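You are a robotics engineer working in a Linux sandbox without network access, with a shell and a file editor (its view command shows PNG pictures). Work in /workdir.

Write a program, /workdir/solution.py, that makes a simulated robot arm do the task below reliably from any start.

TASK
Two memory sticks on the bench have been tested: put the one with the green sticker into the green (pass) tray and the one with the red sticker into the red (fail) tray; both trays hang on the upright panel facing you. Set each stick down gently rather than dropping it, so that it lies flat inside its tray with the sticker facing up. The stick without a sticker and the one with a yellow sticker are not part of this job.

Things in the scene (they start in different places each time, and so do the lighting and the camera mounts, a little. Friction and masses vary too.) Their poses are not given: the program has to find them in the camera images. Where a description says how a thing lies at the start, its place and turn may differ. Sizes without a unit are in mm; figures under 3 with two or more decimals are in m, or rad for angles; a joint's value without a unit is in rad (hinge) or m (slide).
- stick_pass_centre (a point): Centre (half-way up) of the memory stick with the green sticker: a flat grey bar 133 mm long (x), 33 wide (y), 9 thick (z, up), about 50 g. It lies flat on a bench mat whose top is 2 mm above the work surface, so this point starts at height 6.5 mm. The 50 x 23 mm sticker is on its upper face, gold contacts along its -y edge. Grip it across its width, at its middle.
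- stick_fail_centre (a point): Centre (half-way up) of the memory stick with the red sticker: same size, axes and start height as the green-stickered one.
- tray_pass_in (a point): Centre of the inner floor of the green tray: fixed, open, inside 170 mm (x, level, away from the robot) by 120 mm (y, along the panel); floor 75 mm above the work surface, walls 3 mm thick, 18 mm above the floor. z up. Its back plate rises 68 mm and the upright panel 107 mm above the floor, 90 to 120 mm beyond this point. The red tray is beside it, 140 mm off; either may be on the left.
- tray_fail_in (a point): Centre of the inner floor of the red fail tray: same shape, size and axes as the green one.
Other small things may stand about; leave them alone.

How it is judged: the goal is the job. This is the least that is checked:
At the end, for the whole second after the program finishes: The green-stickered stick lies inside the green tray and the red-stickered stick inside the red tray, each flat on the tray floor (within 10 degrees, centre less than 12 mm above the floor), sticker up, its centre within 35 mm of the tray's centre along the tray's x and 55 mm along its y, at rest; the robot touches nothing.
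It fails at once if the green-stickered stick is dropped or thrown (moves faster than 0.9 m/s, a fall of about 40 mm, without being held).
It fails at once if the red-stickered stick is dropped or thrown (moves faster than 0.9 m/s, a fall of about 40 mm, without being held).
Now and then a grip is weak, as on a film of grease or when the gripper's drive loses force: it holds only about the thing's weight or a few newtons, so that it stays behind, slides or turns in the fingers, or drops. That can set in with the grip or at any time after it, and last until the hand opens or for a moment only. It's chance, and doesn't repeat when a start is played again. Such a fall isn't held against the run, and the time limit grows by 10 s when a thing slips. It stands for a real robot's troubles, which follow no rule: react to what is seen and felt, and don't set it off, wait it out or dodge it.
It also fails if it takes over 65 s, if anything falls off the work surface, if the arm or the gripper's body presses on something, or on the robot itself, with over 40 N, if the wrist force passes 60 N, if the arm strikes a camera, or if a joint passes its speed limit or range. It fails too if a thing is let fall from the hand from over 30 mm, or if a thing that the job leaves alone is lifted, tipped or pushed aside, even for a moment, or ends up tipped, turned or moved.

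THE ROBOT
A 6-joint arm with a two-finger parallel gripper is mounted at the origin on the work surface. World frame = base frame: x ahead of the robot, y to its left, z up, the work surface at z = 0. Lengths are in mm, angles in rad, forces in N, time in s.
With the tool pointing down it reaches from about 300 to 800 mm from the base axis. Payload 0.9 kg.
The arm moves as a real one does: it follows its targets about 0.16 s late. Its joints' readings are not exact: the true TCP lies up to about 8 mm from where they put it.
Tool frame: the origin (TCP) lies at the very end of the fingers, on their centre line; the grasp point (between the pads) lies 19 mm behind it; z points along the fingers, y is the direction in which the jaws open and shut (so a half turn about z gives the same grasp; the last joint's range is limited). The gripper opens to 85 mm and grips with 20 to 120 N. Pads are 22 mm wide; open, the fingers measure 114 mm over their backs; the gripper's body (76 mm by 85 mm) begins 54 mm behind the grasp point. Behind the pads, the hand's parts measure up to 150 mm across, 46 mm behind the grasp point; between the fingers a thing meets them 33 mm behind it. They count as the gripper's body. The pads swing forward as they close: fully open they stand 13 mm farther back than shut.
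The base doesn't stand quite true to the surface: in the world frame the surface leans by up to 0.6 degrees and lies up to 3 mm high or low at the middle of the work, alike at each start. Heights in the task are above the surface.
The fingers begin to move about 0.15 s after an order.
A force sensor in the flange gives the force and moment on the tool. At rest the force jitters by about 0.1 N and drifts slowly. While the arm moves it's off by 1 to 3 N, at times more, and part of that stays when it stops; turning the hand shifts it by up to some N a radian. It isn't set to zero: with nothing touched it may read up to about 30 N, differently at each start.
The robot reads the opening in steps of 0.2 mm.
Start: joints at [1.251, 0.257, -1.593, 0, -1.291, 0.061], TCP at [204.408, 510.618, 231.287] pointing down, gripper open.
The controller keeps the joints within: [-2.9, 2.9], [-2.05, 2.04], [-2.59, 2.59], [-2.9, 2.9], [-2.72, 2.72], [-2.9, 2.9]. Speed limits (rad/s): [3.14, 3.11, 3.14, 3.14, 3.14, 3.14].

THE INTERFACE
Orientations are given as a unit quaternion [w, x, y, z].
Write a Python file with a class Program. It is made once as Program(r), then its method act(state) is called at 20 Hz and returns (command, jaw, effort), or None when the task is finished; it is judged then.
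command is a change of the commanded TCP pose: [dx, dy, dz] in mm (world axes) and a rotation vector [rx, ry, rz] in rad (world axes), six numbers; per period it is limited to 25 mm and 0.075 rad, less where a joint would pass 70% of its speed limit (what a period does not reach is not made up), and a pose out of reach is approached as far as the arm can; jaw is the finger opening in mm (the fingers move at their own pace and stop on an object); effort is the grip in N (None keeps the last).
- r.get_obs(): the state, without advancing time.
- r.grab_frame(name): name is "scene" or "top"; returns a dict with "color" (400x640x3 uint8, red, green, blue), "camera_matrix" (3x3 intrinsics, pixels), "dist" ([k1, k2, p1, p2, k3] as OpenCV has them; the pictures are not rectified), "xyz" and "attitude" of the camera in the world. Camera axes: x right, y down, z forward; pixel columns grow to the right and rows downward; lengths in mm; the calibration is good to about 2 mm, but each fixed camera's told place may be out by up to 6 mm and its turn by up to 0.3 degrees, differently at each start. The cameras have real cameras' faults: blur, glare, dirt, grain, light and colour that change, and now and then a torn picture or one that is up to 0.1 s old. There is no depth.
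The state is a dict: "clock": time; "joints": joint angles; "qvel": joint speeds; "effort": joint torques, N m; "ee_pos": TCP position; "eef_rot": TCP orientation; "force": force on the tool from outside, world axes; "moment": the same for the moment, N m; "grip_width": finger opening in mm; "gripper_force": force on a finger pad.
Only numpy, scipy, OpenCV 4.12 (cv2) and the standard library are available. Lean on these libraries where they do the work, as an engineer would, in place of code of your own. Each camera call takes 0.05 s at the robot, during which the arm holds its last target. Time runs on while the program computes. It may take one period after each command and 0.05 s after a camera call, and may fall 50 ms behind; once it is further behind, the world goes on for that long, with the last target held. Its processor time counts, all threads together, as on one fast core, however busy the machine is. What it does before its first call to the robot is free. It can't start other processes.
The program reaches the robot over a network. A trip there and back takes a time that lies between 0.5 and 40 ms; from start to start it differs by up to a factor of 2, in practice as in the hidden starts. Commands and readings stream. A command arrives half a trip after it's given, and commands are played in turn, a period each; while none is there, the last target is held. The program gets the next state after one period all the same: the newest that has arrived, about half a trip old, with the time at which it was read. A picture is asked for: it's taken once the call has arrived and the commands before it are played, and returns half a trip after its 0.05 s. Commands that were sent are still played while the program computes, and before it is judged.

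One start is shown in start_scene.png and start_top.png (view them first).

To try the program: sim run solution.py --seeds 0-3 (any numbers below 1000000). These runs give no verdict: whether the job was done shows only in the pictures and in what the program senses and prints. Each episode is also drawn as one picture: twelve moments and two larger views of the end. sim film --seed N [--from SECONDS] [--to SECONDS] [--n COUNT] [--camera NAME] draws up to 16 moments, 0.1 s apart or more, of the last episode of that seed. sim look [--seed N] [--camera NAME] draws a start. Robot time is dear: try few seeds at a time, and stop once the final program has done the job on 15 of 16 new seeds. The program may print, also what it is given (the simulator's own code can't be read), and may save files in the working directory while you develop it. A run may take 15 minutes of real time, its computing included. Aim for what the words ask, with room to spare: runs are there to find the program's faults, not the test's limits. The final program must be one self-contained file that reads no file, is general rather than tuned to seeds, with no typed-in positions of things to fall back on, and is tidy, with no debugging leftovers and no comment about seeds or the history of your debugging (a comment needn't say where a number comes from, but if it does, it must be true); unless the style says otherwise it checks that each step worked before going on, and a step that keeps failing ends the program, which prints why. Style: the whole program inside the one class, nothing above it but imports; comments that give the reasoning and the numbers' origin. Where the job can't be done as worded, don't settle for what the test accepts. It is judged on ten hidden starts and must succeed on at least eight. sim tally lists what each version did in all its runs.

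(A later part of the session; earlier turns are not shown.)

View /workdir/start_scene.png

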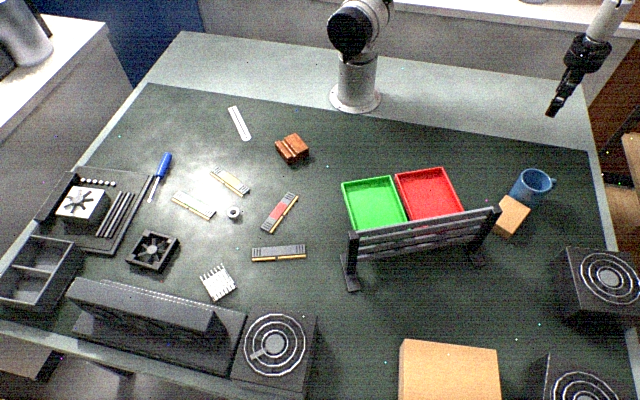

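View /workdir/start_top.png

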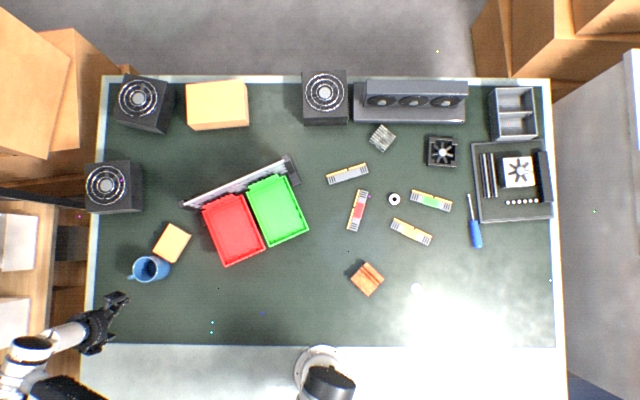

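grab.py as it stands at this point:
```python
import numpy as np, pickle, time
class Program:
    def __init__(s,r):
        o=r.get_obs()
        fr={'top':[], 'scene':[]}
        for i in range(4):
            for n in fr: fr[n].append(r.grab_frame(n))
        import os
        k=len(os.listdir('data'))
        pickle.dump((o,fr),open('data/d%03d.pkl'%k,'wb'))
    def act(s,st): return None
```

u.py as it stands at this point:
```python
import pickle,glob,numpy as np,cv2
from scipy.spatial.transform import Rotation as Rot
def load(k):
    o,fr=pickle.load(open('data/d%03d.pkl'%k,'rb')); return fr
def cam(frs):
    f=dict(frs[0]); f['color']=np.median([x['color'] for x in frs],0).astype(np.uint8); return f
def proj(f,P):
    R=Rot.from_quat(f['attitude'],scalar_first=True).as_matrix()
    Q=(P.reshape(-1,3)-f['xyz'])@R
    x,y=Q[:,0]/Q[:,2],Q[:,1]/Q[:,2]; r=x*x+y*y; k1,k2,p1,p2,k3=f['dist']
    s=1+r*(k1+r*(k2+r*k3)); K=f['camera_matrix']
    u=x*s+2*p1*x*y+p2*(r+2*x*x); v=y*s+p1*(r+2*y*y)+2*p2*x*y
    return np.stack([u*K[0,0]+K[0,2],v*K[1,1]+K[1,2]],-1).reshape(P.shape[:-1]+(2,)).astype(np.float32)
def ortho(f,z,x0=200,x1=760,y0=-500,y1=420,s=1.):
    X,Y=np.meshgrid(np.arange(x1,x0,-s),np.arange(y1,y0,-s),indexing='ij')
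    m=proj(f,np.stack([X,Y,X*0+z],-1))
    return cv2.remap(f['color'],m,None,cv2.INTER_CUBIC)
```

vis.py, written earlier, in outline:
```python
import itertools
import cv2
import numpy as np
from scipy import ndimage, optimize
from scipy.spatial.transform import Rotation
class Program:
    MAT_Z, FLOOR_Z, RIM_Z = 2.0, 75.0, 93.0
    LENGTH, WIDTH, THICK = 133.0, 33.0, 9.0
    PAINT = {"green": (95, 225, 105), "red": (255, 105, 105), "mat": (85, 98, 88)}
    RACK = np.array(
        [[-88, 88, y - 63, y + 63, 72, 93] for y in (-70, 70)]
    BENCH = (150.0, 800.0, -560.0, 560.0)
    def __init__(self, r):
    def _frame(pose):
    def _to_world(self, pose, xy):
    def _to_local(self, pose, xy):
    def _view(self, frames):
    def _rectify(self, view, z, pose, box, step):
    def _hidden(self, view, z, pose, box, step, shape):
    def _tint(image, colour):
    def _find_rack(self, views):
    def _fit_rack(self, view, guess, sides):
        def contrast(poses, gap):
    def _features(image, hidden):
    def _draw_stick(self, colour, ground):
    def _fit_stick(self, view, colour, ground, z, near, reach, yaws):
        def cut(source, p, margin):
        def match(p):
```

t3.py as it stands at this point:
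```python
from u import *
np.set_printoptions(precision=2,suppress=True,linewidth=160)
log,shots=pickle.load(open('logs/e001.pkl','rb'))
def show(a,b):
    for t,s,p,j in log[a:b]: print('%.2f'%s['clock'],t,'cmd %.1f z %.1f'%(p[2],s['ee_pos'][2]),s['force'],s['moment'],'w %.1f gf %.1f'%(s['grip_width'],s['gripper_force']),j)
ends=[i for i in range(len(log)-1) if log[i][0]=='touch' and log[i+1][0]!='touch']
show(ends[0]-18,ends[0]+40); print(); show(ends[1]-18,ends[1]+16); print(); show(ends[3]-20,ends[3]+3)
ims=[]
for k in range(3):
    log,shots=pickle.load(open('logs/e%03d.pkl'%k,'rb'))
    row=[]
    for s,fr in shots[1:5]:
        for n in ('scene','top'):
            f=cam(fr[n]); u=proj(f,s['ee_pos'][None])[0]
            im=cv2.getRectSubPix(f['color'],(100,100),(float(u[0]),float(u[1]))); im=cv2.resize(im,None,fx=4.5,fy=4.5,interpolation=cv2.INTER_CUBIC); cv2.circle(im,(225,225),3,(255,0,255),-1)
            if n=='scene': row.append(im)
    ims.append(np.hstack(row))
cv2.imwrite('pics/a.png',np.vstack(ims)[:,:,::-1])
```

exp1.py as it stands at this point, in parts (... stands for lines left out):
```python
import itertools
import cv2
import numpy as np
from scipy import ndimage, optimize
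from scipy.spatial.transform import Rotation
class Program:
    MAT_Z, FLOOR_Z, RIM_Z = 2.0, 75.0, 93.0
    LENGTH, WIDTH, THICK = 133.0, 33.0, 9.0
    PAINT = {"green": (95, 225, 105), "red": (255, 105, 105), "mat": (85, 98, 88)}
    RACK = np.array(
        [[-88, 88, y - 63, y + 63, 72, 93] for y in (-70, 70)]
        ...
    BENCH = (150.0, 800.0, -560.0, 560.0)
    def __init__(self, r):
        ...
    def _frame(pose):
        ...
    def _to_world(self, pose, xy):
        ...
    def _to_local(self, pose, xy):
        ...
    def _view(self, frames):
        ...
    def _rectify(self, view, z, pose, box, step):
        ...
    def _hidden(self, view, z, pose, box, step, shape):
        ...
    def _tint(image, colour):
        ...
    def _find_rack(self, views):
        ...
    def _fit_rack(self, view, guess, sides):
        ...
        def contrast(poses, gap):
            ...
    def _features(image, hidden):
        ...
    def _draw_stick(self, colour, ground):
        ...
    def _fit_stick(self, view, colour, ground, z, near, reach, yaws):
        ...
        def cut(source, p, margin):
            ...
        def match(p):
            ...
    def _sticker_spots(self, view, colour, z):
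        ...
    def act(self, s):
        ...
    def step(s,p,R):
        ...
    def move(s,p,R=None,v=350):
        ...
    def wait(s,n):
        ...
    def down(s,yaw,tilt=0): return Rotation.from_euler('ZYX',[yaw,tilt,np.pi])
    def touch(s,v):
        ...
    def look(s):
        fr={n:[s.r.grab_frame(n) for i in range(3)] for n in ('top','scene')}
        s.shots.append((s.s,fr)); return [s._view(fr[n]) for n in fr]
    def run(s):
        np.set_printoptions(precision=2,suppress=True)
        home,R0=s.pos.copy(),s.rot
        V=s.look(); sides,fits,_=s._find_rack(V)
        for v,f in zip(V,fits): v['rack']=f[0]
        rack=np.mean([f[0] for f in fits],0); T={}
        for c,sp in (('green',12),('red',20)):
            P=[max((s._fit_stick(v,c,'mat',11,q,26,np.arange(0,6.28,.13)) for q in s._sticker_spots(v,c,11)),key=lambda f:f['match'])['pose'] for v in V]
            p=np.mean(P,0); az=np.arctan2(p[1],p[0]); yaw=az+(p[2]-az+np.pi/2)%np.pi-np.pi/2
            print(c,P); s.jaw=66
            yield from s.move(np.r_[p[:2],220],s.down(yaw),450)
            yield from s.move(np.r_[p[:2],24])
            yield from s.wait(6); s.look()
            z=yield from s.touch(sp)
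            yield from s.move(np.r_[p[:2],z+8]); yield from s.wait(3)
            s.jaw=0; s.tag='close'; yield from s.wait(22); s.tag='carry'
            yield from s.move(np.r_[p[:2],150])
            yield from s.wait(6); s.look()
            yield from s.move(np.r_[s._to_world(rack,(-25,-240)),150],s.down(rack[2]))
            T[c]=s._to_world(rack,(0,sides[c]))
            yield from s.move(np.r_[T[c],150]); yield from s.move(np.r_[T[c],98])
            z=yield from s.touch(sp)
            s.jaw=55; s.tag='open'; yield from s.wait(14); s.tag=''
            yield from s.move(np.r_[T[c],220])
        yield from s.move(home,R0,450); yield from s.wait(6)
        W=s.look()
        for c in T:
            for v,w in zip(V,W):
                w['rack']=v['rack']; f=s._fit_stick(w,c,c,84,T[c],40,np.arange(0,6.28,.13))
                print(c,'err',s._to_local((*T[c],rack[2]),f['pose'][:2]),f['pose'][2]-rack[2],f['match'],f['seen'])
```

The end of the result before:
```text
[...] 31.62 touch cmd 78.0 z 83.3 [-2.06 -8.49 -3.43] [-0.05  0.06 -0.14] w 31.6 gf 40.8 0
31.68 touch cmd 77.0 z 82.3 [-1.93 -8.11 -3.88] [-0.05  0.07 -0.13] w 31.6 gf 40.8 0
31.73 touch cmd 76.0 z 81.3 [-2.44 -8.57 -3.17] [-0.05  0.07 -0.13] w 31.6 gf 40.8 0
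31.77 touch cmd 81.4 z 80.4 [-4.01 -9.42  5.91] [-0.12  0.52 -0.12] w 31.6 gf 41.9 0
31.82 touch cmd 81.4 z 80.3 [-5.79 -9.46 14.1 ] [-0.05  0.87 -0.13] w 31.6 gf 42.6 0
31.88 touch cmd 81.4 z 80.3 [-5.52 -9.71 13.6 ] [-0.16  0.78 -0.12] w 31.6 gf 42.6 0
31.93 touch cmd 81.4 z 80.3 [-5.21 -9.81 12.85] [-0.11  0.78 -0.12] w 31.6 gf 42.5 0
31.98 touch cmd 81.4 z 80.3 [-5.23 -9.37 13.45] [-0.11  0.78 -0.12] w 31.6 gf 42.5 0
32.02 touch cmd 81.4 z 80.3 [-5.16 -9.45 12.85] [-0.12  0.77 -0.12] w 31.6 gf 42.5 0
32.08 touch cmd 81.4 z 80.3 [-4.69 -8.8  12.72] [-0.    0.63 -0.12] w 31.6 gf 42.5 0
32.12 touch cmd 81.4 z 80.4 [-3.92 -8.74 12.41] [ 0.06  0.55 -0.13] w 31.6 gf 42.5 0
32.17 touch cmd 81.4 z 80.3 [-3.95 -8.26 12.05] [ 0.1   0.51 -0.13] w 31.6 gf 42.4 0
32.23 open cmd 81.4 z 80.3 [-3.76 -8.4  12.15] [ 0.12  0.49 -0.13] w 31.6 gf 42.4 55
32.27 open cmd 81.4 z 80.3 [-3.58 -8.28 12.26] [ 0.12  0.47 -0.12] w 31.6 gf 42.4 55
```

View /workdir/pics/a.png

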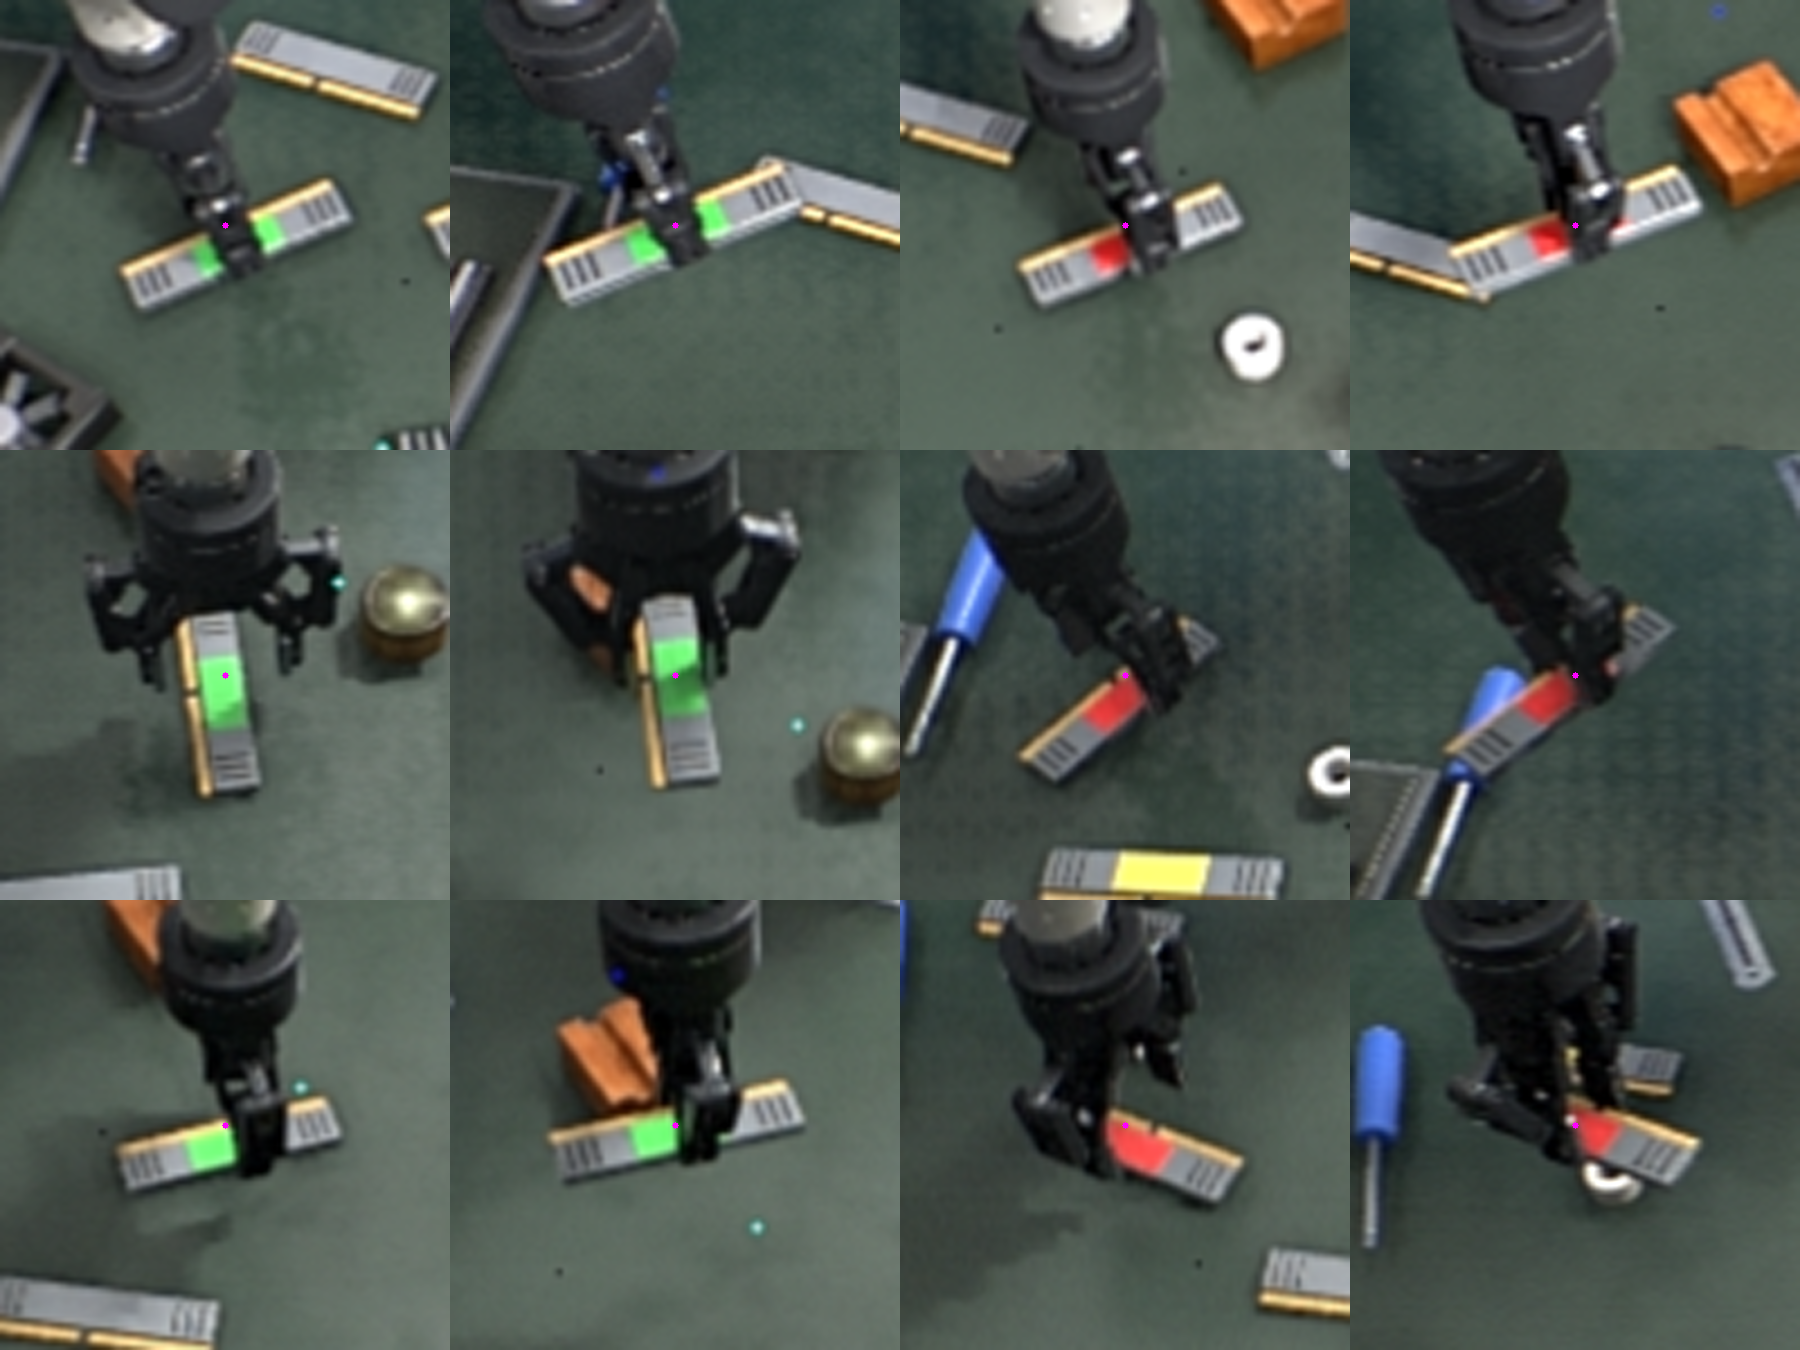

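```bash
cd /workdir; cat > grab.py <<'E'
import numpy as np, pickle
class Program:
    def __init__(s,r):
        fr={'top':[], 'scene':[]}
        for i in range(3):
            for n in fr: fr[n].append(r.grab_frame(n))
        k='%.4f'%fr['top'][0]['xyz'][0]
        pickle.dump((None,fr),open('data/t%s.pkl'%k,'wb')); print('FILE',k)
    def act(s,st): return None
E
sim run grab.py --seeds 16-55 > g.txt; awk '/^seed .*ran/{s=$2+0} /FILE/{printf "mv data/t%s.pkl data/d%03d.pkl\n",$2,s}' g.txt | sh; ls data | wc -l
cat > t4.py <<'E'
from u import *
from vis import Program
np.set_printoptions(precision=2,suppress=True)
p=Program(None); out=[]; tiles=[]
for k in range(56):
    fr=load(k); V=[p._view(fr[n][:3]) for n in ('top','scene')]
    sides,fits,guess=p._find_rack(V)
    for v,f in zip(V,fits): v['rack']=f[0]
    rack=np.mean([f[0] for f in fits],0)
    s='%d rack %s d %s %d %d'%(k,rack,fits[0][0]-fits[1][0],fits[0][1],fits[1][1])
    for c in ('green','red'):
        F=[sorted((p._fit_stick(v,c,'mat',11,q,26,np.arange(0,6.28,.13)) for q in p._sticker_spots(v,c,11)),key=lambda f:-f['match']) for v in V]
        b=max((f[0] for f in F if f),key=lambda f:f['match'])
        l=p._to_local(rack,b['pose'][:2]); out.append((k,*rack,*b['pose']))
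        s+=' | %s %s'%(c[0],' '.join('%.2f/%d'%(f[0]['match'],f[0]['tint']) if f else '-' for f in F))+' %s'%b['pose'][:2].round()
        if l[1]>-230: s+=' NEAR %s %.0f'%((l+[0,133]).round(),np.degrees((b['pose'][2]-rack[2]+np.pi/2)%np.pi-np.pi/2))
        v=V[1] if F[1] and F[1][0]['match']>.5 else V[0]; b=F[V[1] is v][0]
        t=p._rectify(v,11,b['pose'],(-90,89,-70,69),1.).astype(np.uint8); cv2.putText(t,str(k),(2,12),0,.45,(255,255,0)); tiles.append(t)
    print(s)
np.save('poses.npy',out)
tiles+= [tiles[0]*0]*8
cv2.imwrite('pics/a.png',np.vstack([np.hstack(tiles[i:i+10]) for i in range(0,120,10)])[:,:,::-1])
E
python3 t4.py
```

View /workdir/pics/a.png

```text
56
0 rack [522.34 133.41   0.21] d [12.01  0.2  -0.  ] 59 81 | g 0.61/100 0.62/111 [485. -29.] NEAR [-70. -18.] 21 | r 0.85/161 0.87/152 [ 517. -210.]
1 rack [486.07 313.71   0.43] d [-13.92   8.17   0.01] 58 51 | g 0.72/48 0.85/128 [455. -65.] | r 0.78/114 0.88/181 [ 489. -354.]
2 rack [538.92 313.     0.21] d [ 0.03 -4.15  0.02] 81 87 | g 0.77/115 0.75/122 [ 368. -415.] | r 0.81/142 0.77/133 [575.   9.]
3 rack [490.01 212.92   0.35] d [-9.49 -8.7   0.  ] 70 87 | g 0.81/109 0.83/126 [ 573. -323.] | r 0.82/153 0.79/159 [ 491. -168.]
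4 rack [584.08 307.1    0.21] d [ 6.15  1.03 -0.01] 88 75 | g 0.80/104 0.71/89 [579.  15.] | r 0.83/134 0.87/159 [ 675. -208.]
5 rack [582.72 195.72   0.39] d [-0.56 -3.4  -0.  ] 49 92 | g 0.69/38 0.82/115 [ 497. -200.] | r 0.76/98 0.73/116 [ 669. -133.]
6 rack [529.5  187.34   0.41] d [-4.53 -2.88 -0.02] 85 71 | g 0.81/115 0.81/103 [524. -21.] NEAR [-88. -56.] 23 | r 0.79/147 0.82/122 [ 647. -144.]
7 rack [587.34 282.82   0.25] d [ 3.31 -8.17  0.  ] 73 93 | g 0.67/62 0.85/138 [601.  -2.] | r 0.82/139 0.91/191 [ 501. -331.]
8 rack [490.03 206.27   0.32] d [-11.58  -1.98   0.  ] 85 79 | g 0.79/96 0.54/43 [556. -69.] | r 0.81/145 0.42/18 [ 648. -214.]
9 rack [464.35 122.42   0.4 ] d [ 6.47 -8.27 -0.  ] 44 90 | g 0.24/7 0.82/107 [ 621. -158.] | r 0.66/52 0.87/135 [ 540. -252.]
10 rack [572.57 270.87   0.23] d [-4.24 -4.86  0.01] 84 70 | g 0.83/132 0.83/132 [439. -53.] | r 0.85/161 0.88/167 [ 522. -256.]
11 rack [492.05 132.42   0.21] d [-0.58  9.64 -0.01] 16 72 | g 0.37/0 0.84/128 [ 530. -299.] | r 0.49/25 0.81/157 [ 577. -375.]
12 rack [462.38 238.63   0.42] d [-8.29  5.5  -0.01] 77 82 | g 0.42/0 0.80/92 [ 451. -384.] | r 0.73/102 0.82/140 [ 527. -110.]
13 rack [554.15 237.17   0.35] d [5.   2.39 0.01] 52 90 | g 0.86/124 0.74/94 [634. -41.] | r 0.89/165 0.86/143 [ 495. -217.]
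14 rack [471.67 259.76   0.42] d [-8.51  2.73 -0.  ] 69 98 | g 0.55/35 0.76/88 [ 578. -277.] | r 0.73/81 0.82/101 [ 411. -170.]
15 rack [537.76 148.73   0.21] d [-5.36  4.94  0.  ] 71 88 | g 0.42/0 0.79/133 [ 670. -232.] | r 0.67/134 0.62/179 [541. -10.] NEAR [-30. -23.] 46
16 rack [515.49 243.51   0.29] d [-13.84  -7.29  -0.  ] 86 66 | g 0.71/69 0.82/113 [ 461. -115.] | r 0.61/45 0.77/140 [ 445. -351.]
17 rack [526.41 173.89   0.29] d [-16.02   3.29  -0.  ] 70 79 | g 0.81/117 0.69/90 [ 517. -354.] | r 0.82/156 0.70/94 [600. -62.]
18 rack [515.59 206.88   0.23] d [-10.99  -2.58   0.02] 44 61 | g 0.40/0 0.80/137 [ 465. -403.] | r 0.42/0 0.84/148 [ 620. -110.]
19 rack [466.62 311.01   0.21] d [10.13  2.36 -0.01] 94 96 | g 0.77/84 0.74/81 [ 497. -193.] | r 0.82/137 0.80/132 [471. -85.]
20 rack [502.72 248.85   0.34] d [-3.21  1.3   0.02] 74 76 | g 0.80/103 0.73/98 [ 683. -131.] | r 0.81/197 0.83/149 [ 587. -404.]
21 rack [542.89 269.98   0.22] d [ 5.16  4.3  -0.01] 64 57 | g 0.74/94 0.87/90 [ 610. -353.] | r 0.79/132 0.89/144 [ 488. -194.]
22 rack [508.62 276.73   0.36] d [-2.66 -9.59 -0.02] 63 73 | g 0.76/94 0.84/120 [ 563. -231.] | r 0.75/127 0.72/172 [ 355. -376.]
23 rack [521.07 302.25   0.22] d [ 0.08 -6.64  0.01] 71 108 | g 0.78/83 0.81/130 [ 439. -409.] | r 0.74/89 0.88/156 [ 558. -117.]
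24 rack [557.57 256.87   0.33] d [-9.45  2.64  0.  ] 79 88 | g 0.81/118 0.84/112 [695. -85.] | r 0.84/148 0.81/177 [ 612. -285.]
25 rack [509.71 249.02   0.3 ] d [-9.46  3.94  0.01] 67 75 | g 0.64/56 0.84/127 [ 496. -279.] | r 0.77/129 0.89/184 [ 390. -418.]
26 rack [527.4  257.06   0.38] d [-9.74 -4.51 -0.02] 78 61 | g 0.79/105 0.78/114 [533. -47.] | r 0.82/155 0.76/160 [ 456. -168.]
27 rack [610.03 251.23   0.28] d [-11.34  -7.08  -0.01] 70 65 | g 0.69/59 0.36/4 [552. -43.] | r 0.76/123 0.53/36 [ 486. -135.]
28 rack [576.76 303.81   0.25] d [-6.73  0.47  0.01] 78 100 | g 0.79/96 0.73/97 [601. -43.] | r 0.80/135 0.76/152 [ 470. -208.]
29 rack [499.24 164.38   0.26] d [-12.16  -1.63   0.01] 77 79 | g 0.71/132 0.72/74 [459. -22.] NEAR [-87. -37.] 55 | r 0.81/123 0.90/140 [ 584. -320.]
30 rack [516.11 245.1    0.34] d [-12.84  -5.42   0.  ] 85 96 | g 0.76/93 0.77/102 [ 580. -115.] | r 0.67/62 0.80/138 [ 390. -345.]
31 rack [562.69 253.9    0.32] d [ 9.09  1.75 -0.  ] 82 84 | g 0.78/94 0.63/31 [ 526. -169.] | r 0.80/150 0.83/136 [ 549. -291.]
32 rack [515.32 272.18   0.28] d [-1.77  8.57  0.02] 40 77 | g 0.85/129 0.71/116 [ 373. -330.] | r 0.88/147 0.81/127 [578.   6.]
33 rack [563.97 315.07   0.2 ] d [-2.85  2.09  0.  ] 86 41 | g 0.78/105 0.84/131 [507. -92.] | r 0.82/154 0.89/172 [648. -24.]
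34 rack [492.38 202.02   0.37] d [-2.71 -1.76 -0.  ] 68 98 | g 0.47/7 0.77/131 [ 556. -353.] | r 0.74/81 0.86/163 [497. -96.]
35 rack [482.38 320.61   0.3 ] d [-2.67  7.61 -0.01] 86 80 | g 0.76/83 0.74/104 [ 565. -386.] | r 0.74/107 0.73/107 [ 494. -184.]
36 rack [442.52 259.93   0.43] d [ -7.92 -10.33  -0.  ] 69 102 | g 0.68/53 0.74/93 [ 578. -315.] | r 0.78/116 0.84/134 [ 479. -110.]
37 rack [464.4  300.17   0.29] d [-5.02 -7.99  0.02] 46 88 | g 0.62/31 0.85/131 [641.  11.] | r 0.71/109 0.80/125 [ 638. -275.]
38 rack [492.65 270.57   0.36] d [ 4.4  11.26  0.01] 79 77 | g 0.66/45 0.81/88 [ 486. -388.] | r 0.68/98 0.76/83 [ 532. -221.]
39 rack [609.58 283.78   0.39] d [-9.87 -1.71  0.  ] 62 96 | g 0.78/63 0.86/133 [585.  -3.] | r 0.63/54 0.85/170 [ 524. -254.]
40 rack [526.3  130.41   0.22] d [ -7.25 -11.18  -0.01] 68 80 | g 0.51/105 0.37/1 [478. -14.] NEAR [-79.   3.] -25 | r 0.86/158 0.88/165 [ 340. -391.]
41 rack [484.14 266.86   0.44] d [-3.77 -0.75  0.  ] 65 106 | g 0.79/88 0.81/140 [ 491. -183.] | r 0.77/96 0.90/166 [ 646. -237.]
42 rack [591.9  278.11   0.38] d [-2.59  0.79 -0.  ] 68 101 | g 0.76/86 0.72/97 [ 461. -254.] | r 0.75/121 0.78/150 [627. -21.]
43 rack [514.26 153.89   0.22] d [ 0.05 -2.42 -0.  ] 81 69 | g 0.77/84 0.86/115 [ 511. -131.] | r 0.86/173 0.85/171 [ 637. -202.]
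44 rack [474.98 344.33   0.22] d [-4.02 -1.52  0.01] 62 59 | g 0.81/114 0.85/128 [ 473. -340.] | r 0.85/146 0.89/156 [ 631. -241.]
45 rack [531.71 270.27   0.39] d [13.52 -5.32  0.01] 66 67 | g 0.76/85 0.80/133 [ 519. -356.] | r 0.59/28 0.80/139 [425.   7.] NEAR [-199.  -69.] -1
46 rack [521.67 206.67   0.36] d [-7.72 -3.98  0.02] 82 71 | g 0.79/92 0.82/137 [ 479. -352.] | r 0.87/181 0.86/159 [ 477. -109.]
47 rack [494.92 306.46   0.23] d [-0.95  9.55 -0.01] 79 93 | g 0.83/120 0.81/139 [532. -74.] | r 0.89/159 0.89/188 [ 464. -371.]
48 rack [539.2  315.19   0.36] d [-0.82 -3.74  0.01] 63 79 | g 0.78/109 0.85/119 [430. -92.] | r 0.79/111 0.80/158 [573.  17.]
49 rack [557.65 253.28   0.36] d [-6.12 -7.74 -0.  ] 78 83 | g 0.75/111 0.77/119 [ 516. -285.] | r 0.87/178 0.88/178 [ 356. -373.]
50 rack [557.22 228.31   0.44] d [-2.03 -6.03  0.01] 92 78 | g 0.74/87 0.86/116 [590. -19.] | r 0.79/144 0.41/55 [ 557. -343.]
51 rack [543.91 287.26   0.24] d [0.9  9.65 0.01] 81 56 | g 0.82/119 0.85/98 [477. -99.] | r 0.81/118 0.86/177 [ 481. -325.]
52 rack [457.53 246.43   0.2 ] d [-2.19 -9.55  0.01] 87 82 | g 0.78/96 0.77/116 [ 595. -128.] | r 0.70/84 0.79/145 [ 476. -366.]
53 rack [449.42 260.7    0.44] d [-8.74 -9.   -0.  ] 79 99 | g 0.56/26 0.73/85 [ 635. -263.] | r 0.77/120 0.78/151 [585. -22.]
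54 rack [511.21 219.42   0.38] d [ 5.45 -4.94 -0.  ] 71 47 | g 0.78/102 0.82/96 [598. -35.] | r 0.74/103 0.82/174 [ 469. -148.]
55 rack [578.35 292.8    0.25] d [-9.24  3.78 -0.  ] 82 70 | g 0.84/138 0.86/131 [ 401. -238.] | r 0.89/173 0.88/179 [ 455. -274.]
```

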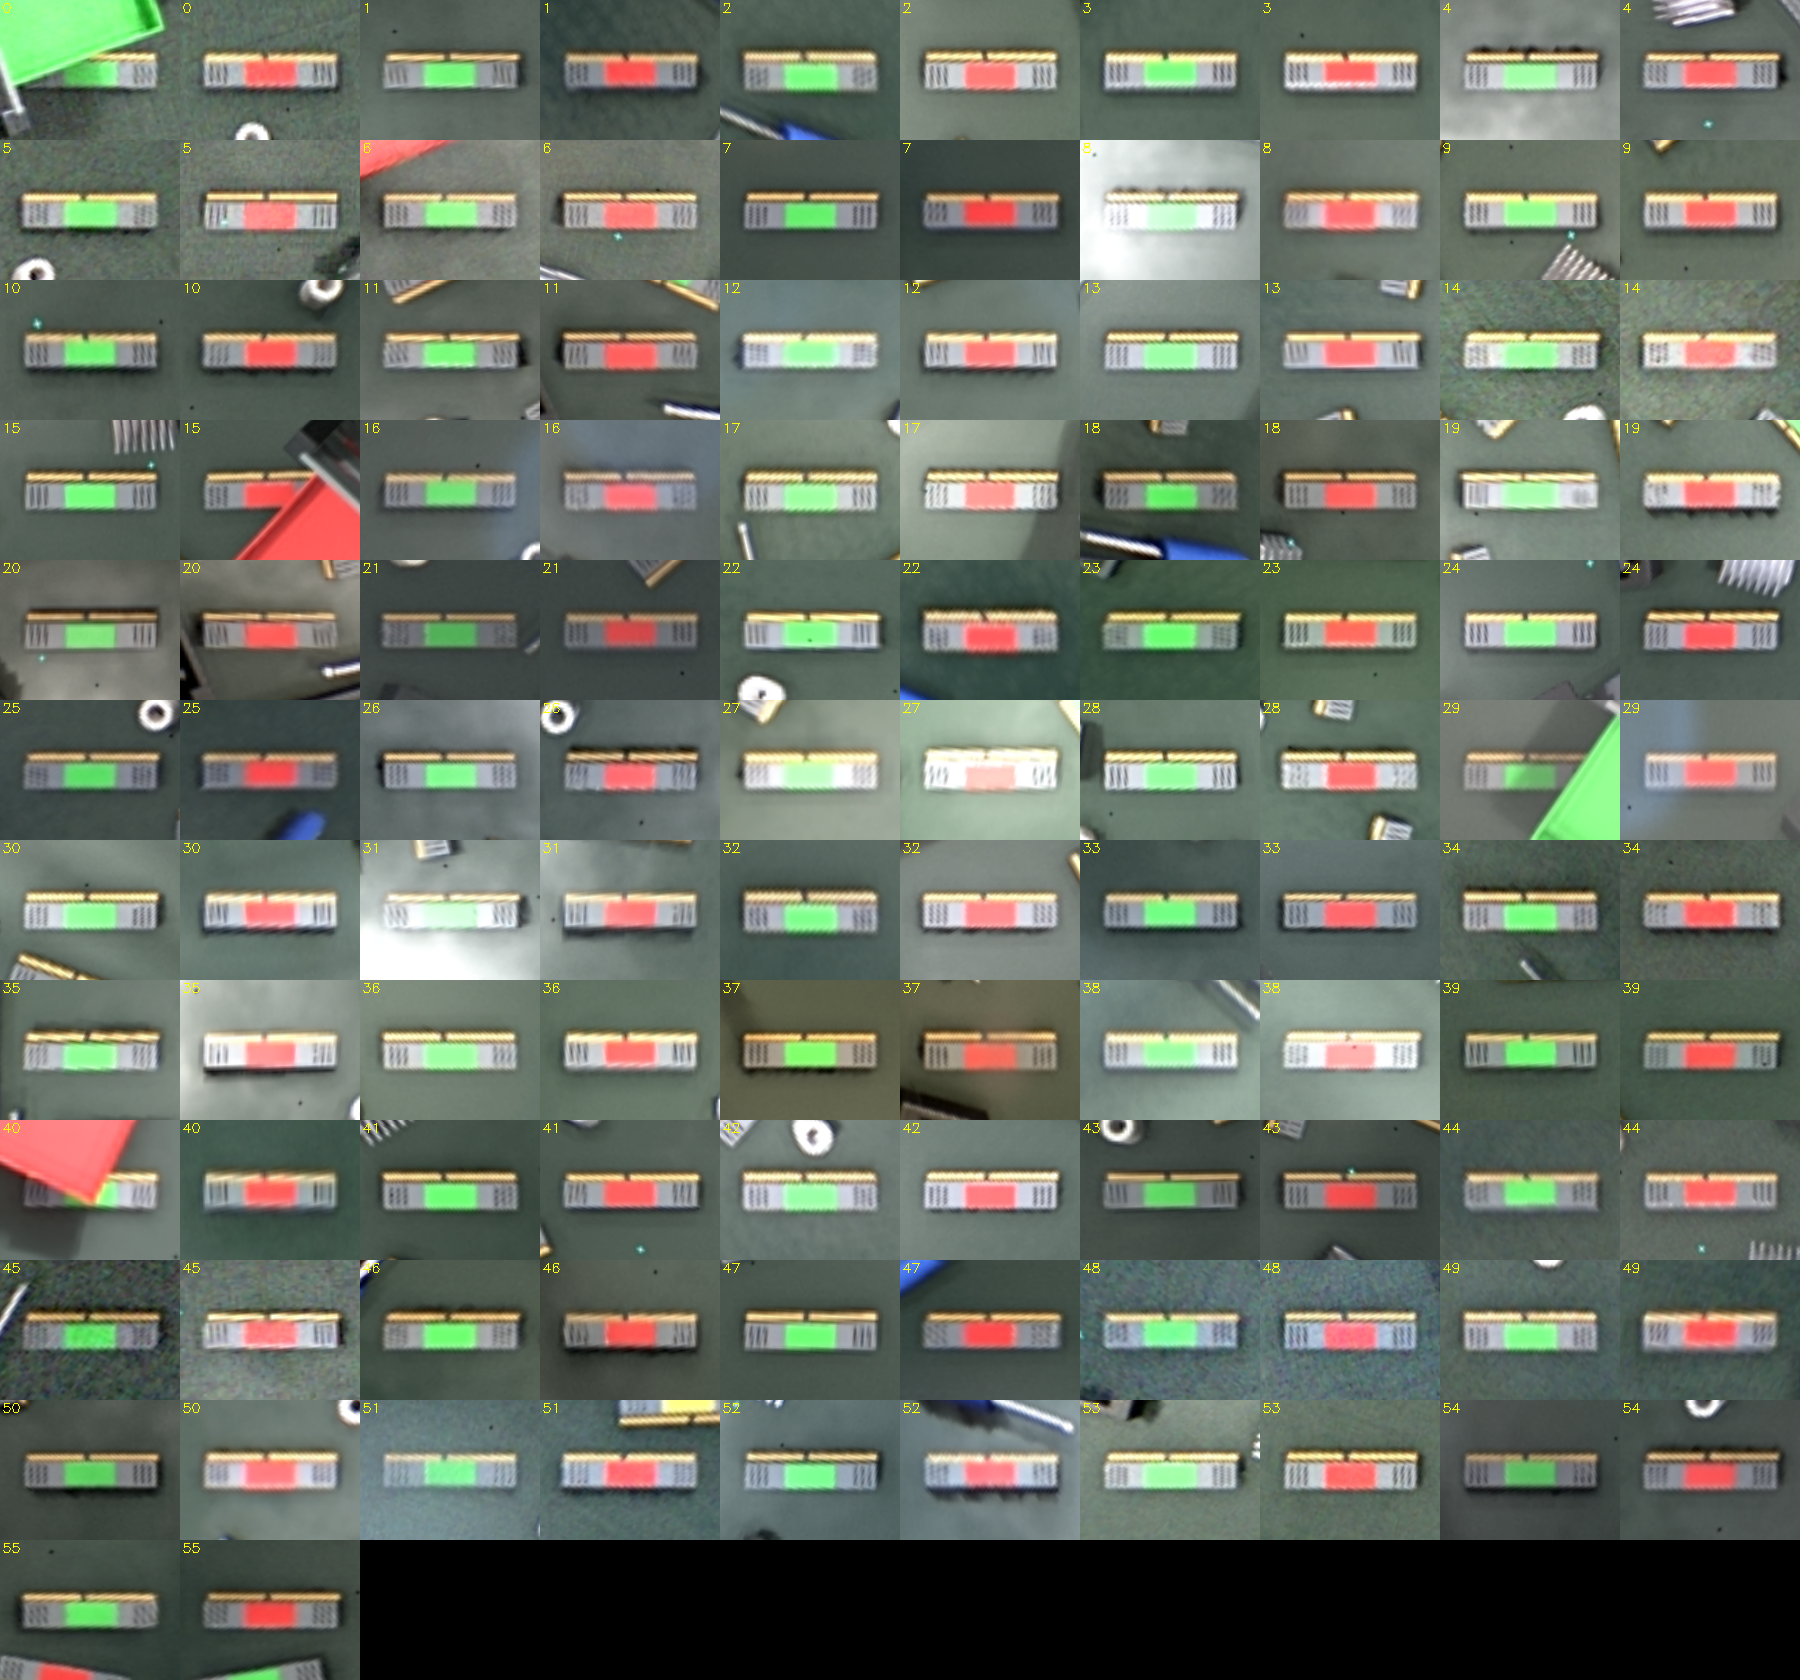

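```bash
cd /workdir; cat > t5.py <<'E'
from u import *
import itertools
np.set_printoptions(precision=2,suppress=True,linewidth=150)
S=[l[1] for k in range(3) for l in pickle.load(open('logs/e%03d.pkl'%k,'rb'))[0]]
q=np.array([s['joints'] for s in S]); p=np.array([s['ee_pos'] for s in S])
r=p[:,0]*np.cos(q[:,0])+p[:,1]*np.sin(q[:,0]); lat=-p[:,0]*np.sin(q[:,0])+p[:,1]*np.cos(q[:,0])
print(q.min(0),q.max(0),lat.mean(),lat.std())
a=q[:,1]; b=q[:,1]-q[:,2]
for y in (r,p[:,2]):
    A=np.c_[np.sin(a),np.cos(a),np.sin(b),np.cos(b),a*0+1]; x=np.linalg.lstsq(A,y,rcond=None)[0]; print(x,(A@x-y).std())
from vis import Program
P=Program(None); RACK=P.RACK
def hand(w):
    pts=[]
    for d in list(range(0,125,8)):
        hy=np.interp(d,[0,30,45,110],[w/2+12,w/2+14.5,w/2+33,70]); hx=np.interp(d,[30,45],[11,17])
        pts+=[(x,y,d) for x in(-hx,hx) for y in np.linspace(-hy,hy,9)]
    for d in list(range(73,140,11))+list(range(150,300,25)):
        hx,hy=(38,43) if d<145 else (48,48)
        pts+=[(x,y,d) for x in np.linspace(-hx,hx,5) for y in np.linspace(-hy,hy,5) if abs(x)==hx or abs(y)==hy]
    return np.array(pts)
def clear(W):
    c=(RACK[:,::2]+RACK[:,1::2])/2; h=(RACK[:,1::2]-RACK[:,::2])/2
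    d=np.abs(W[...,None,:]-c[[0,2,3,5]])-h[[0,2,3,5]]
    return (np.linalg.norm(np.maximum(d,0),axis=-1)+np.minimum(d.max(-1),0)).min((-1,-2))
def best(l,cands):
    b=(-99,)
    for s,y,psi,t,w in cands:
        R=Rot.from_euler('ZY',[l[2]+np.radians(psi),np.radians(t)]).as_matrix()
        W=H[w]@R.T; W[:,2]+=2-W[:,2].min()
        tip=W[:18][np.isclose(W[:18,2],W[:18,2].min())].mean(0)
        W[:,:2]+=P._to_world(l,(s,y))-tip[:2]
        c=clear(W)
        if c>b[0]: b=(round(c),s,y,psi,t)
    return b
H={w:hand(w) for w in (55,80,30)}
D=np.load('poses.npy'); rng=np.random.default_rng(0); n=0; res=[]
G=[(s,0,0,t,55) for s in (-52,52) for t in (-45,-30,0,30,45)]
Y=[(s,0,ps,t,80) for s in (-42,42) for ps in (-35,35) for t in (-45,-30,30,45)]
K=[(s,y,90,-np.sign(y)*t,30) for s in (-30,0,30) for y in (-28,28) for t in (30,45)]
N=4000
for i in range(N):
    rack=D[rng.integers(112),1:4]; st=D[rng.integers(112),4:7]+np.r_[rng.normal(0,10,2),rng.uniform(0,6.3)]
    l=np.r_[P._to_local(rack,st[:2]),st[2]-rack[2]]
    if l[1]<-260: continue
    bar=P._to_world(l,[(x,y) for x in np.linspace(-66,66,12) for y in (-16,16)])
    if clear(np.c_[bar,np.full(24,5)])<8: continue
    m=best(l,[(s,0,0,0,55) for s in (-15,0,15)])
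    if m[0]>10: continue
    res.append((l[0],l[1]+133,np.degrees((l[2]+np.pi/2)%np.pi-np.pi/2),m[0],best(l,G)[0],best(l,Y)[0],best(l,K)[0]))
res=np.array(res); print(len(res)/N*2)
for th in (5,10):
  print(th,[(res[:,c].max(1)>=th).mean().round(2) for c in ([4],[4,5],[4,6],[4,5,6],[6])])
print(res[res[:,4]<8].round())
E
python3 t5.py
```

```text
[-0.57 -0.13 -2.08 -0.   -1.35 -0.43] [ 1.25  0.74 -1.27  0.   -0.71  1.31] -33.382618928298555 0.1694547247669315
[408.93   0.85 468.18  -2.01  -5.66] 0.6780770826839385
[  0.02 409.72  -0.26 462.9  -36.91] 0.024435143323358888
0.0325
5 [np.float64(0.91), np.float64(0.95), np.float64(0.92), np.float64(0.95), np.float64(0.58)]
10 [np.float64(0.85), np.float64(0.91), np.float64(0.85), np.float64(0.91), np.float64(0.37)]
[[-45.   3. -28. -10.  -3.   9.  -6.]
 [ 26.  18.   5. -10.  -9.  -8.  -8.]
 [ -7. -47. -27. -10.  -2.  16.   6.]
 [ 20.  12.  25. -10.  -8.  -2.  -8.]
 [ -7. -43. -42.  -7.   5.  17.   6.]
 [ 51. -69.  -1.  -2.   1.  22.   0.]
 [ 49.  16.   3. -10. -10. -10.  -6.]]
```

```bash
cd /workdir; python3 - <<'E'
s=open('exp1.py').read()
s=s[:s.index('    def run(s):')]+'''    def run(s):
        yield from s.move(np.array([480,-150,260.]),s.down(0),450)
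        for yaw,t in ((1.2,-.7),(1.2,.5),(.6,-.6),(-.6,-.5)):
            yield from s.move(s.pos,s.down(yaw,t)); yield from s.wait(8); print(s.s['joints'].round(2),s.s['force'].round(1),(s.s['ee_pos']-s.pos).round(1))
        yield from s.move(np.array([480,-150,260.]),s.down(1.2,-.7)); yield from s.wait(8); s.look()
'''
open('exp2.py','w').write(s)
E
sim run exp2.py --seeds 3; cat > t6.py <<'E'
from u import *
from scipy.optimize import least_squares
np.set_printoptions(precision=2,suppress=True,linewidth=150)
S=[l[1] for k in (0,3) for l in pickle.load(open('logs/e%03d.pkl'%k,'rb'))[0]]
q=np.array([s['joints'] for s in S]); p=np.array([s['ee_pos'] for s in S]); Rm=Rot.from_quat([s['eef_rot'] for s in S],scalar_first=True)
for s4 in (1,-1):
  for s6 in (1,-1):
    Rs=[Rot.from_euler('z',q[:,0])]
    for ax,a in (('y',q[:,1]),('y',-q[:,2]),('z',s4*q[:,3]),('y',-q[:,4]),('z',s6*q[:,5])): Rs.append(Rs[-1]*Rot.from_euler(ax,a))
    e=(Rs[-1].inv()*Rm); print(s4,s6,e.mean().as_rotvec(),(e*e.mean().inv()).magnitude().max())
    M=[r.as_matrix() for r in Rs]
    A=np.stack([M[0][:,:,2],M[0][:,:,1],M[1][:,:,2],M[2][:,:,2],M[2][:,:,0],M[3][:,:,1],M[4][:,:,2]],-1).reshape(-1,7)
    x=np.linalg.lstsq(A,p.ravel(),rcond=None)[0]; print(x,(A@x-p.ravel()).std())
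log,shots=pickle.load(open('logs/e003.pkl','rb'))
cv2.imwrite('pics/a.png',cv2.resize(np.hstack([cam(shots[0][1][n])['color'][:,130:500] for n in('scene','top')]),None,fx=2.4,fy=2.4,interpolation=cv2.INTER_CUBIC)[:,:,::-1])
E
python3 t6.py
```

View /workdir/pics/a.png

```text
seed 3: ran (14.7 s)
  peaks (forces smoothed over 0.04 s; joint_speed as a share of its limit): {'wrist_N': 0.69, 'joint_speed': 0.68}
  printed:
    [-0.64  0.24 -1.65  0.67 -1.49 -1.98] [ 2.9 -0.5  1.5] [0.1 0.5 0.9]
    [ 0.03  0.22 -1.69 -0.46 -1.44 -1.06] [ 3.9 -0.3  0. ] [ 0.6 -0.2  1.4]
    [-0.57 -0.04 -1.92  0.63 -1.1  -1.42] [ 4.3 -1.   0.4] [0.2 0.9 0.2]
    [-0.12 -0.2  -2.11 -0.29 -0.79  0.6 ] [ 3.4 -2.5  0.8] [-0.8 -0.3  0.4]
seed 3 drawn, picture: /workdir/pics/film_60_3.png
1 run
1 1 [ 0.   -0.    3.14] 9.032900288141722e-16
[270.63  12.6  409.75 462.76  -0.   -45.9  307.86] 3.5377738795522786e-13
1 -1 [-0.    0.   -2.68] 3.1381553741235564
[270.63  12.6  409.75 462.76  -0.   -45.9  307.86] 3.5377738795522786e-13
-1 1 [ 0.13  0.03 -3.12] 1.2895983597020846
[-125.64   48.72  253.31  470.31 -113.62  -75.28 -143.32] 34.47472863064032
-1 -1 [-0.    0.03 -2.74] 3.116884590728368
[-125.64   48.72  253.31  470.31 -113.62  -75.28 -143.32] 34.47472863064032
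```

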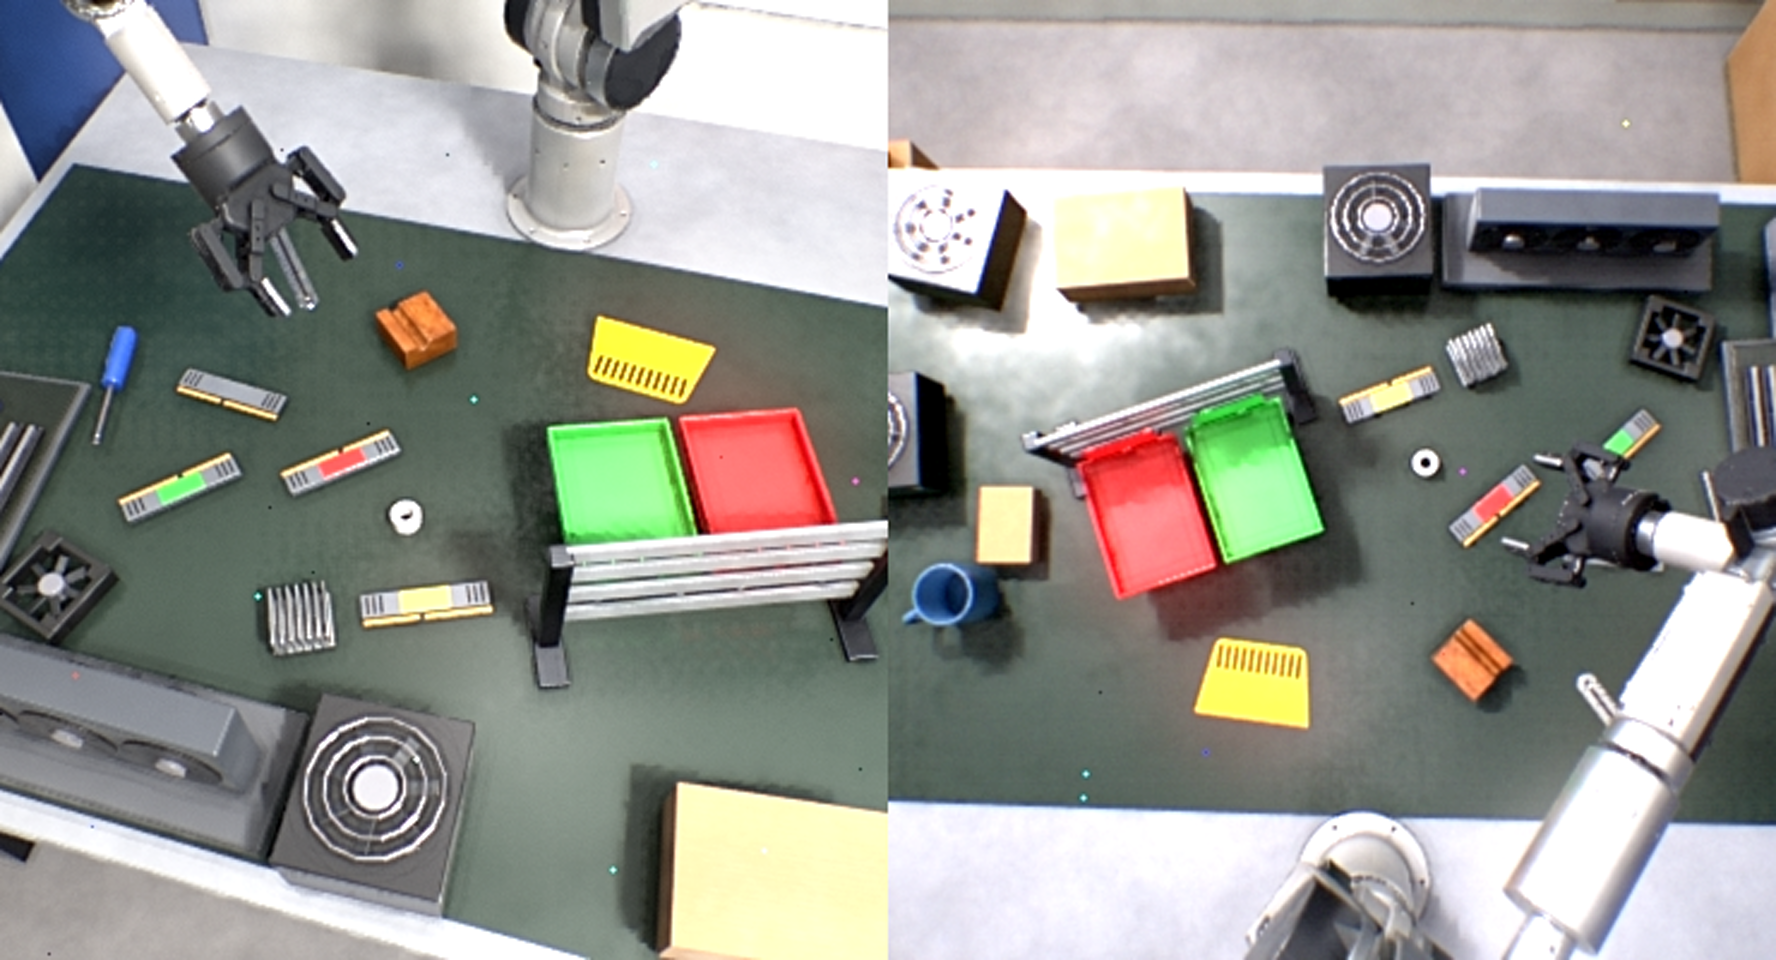

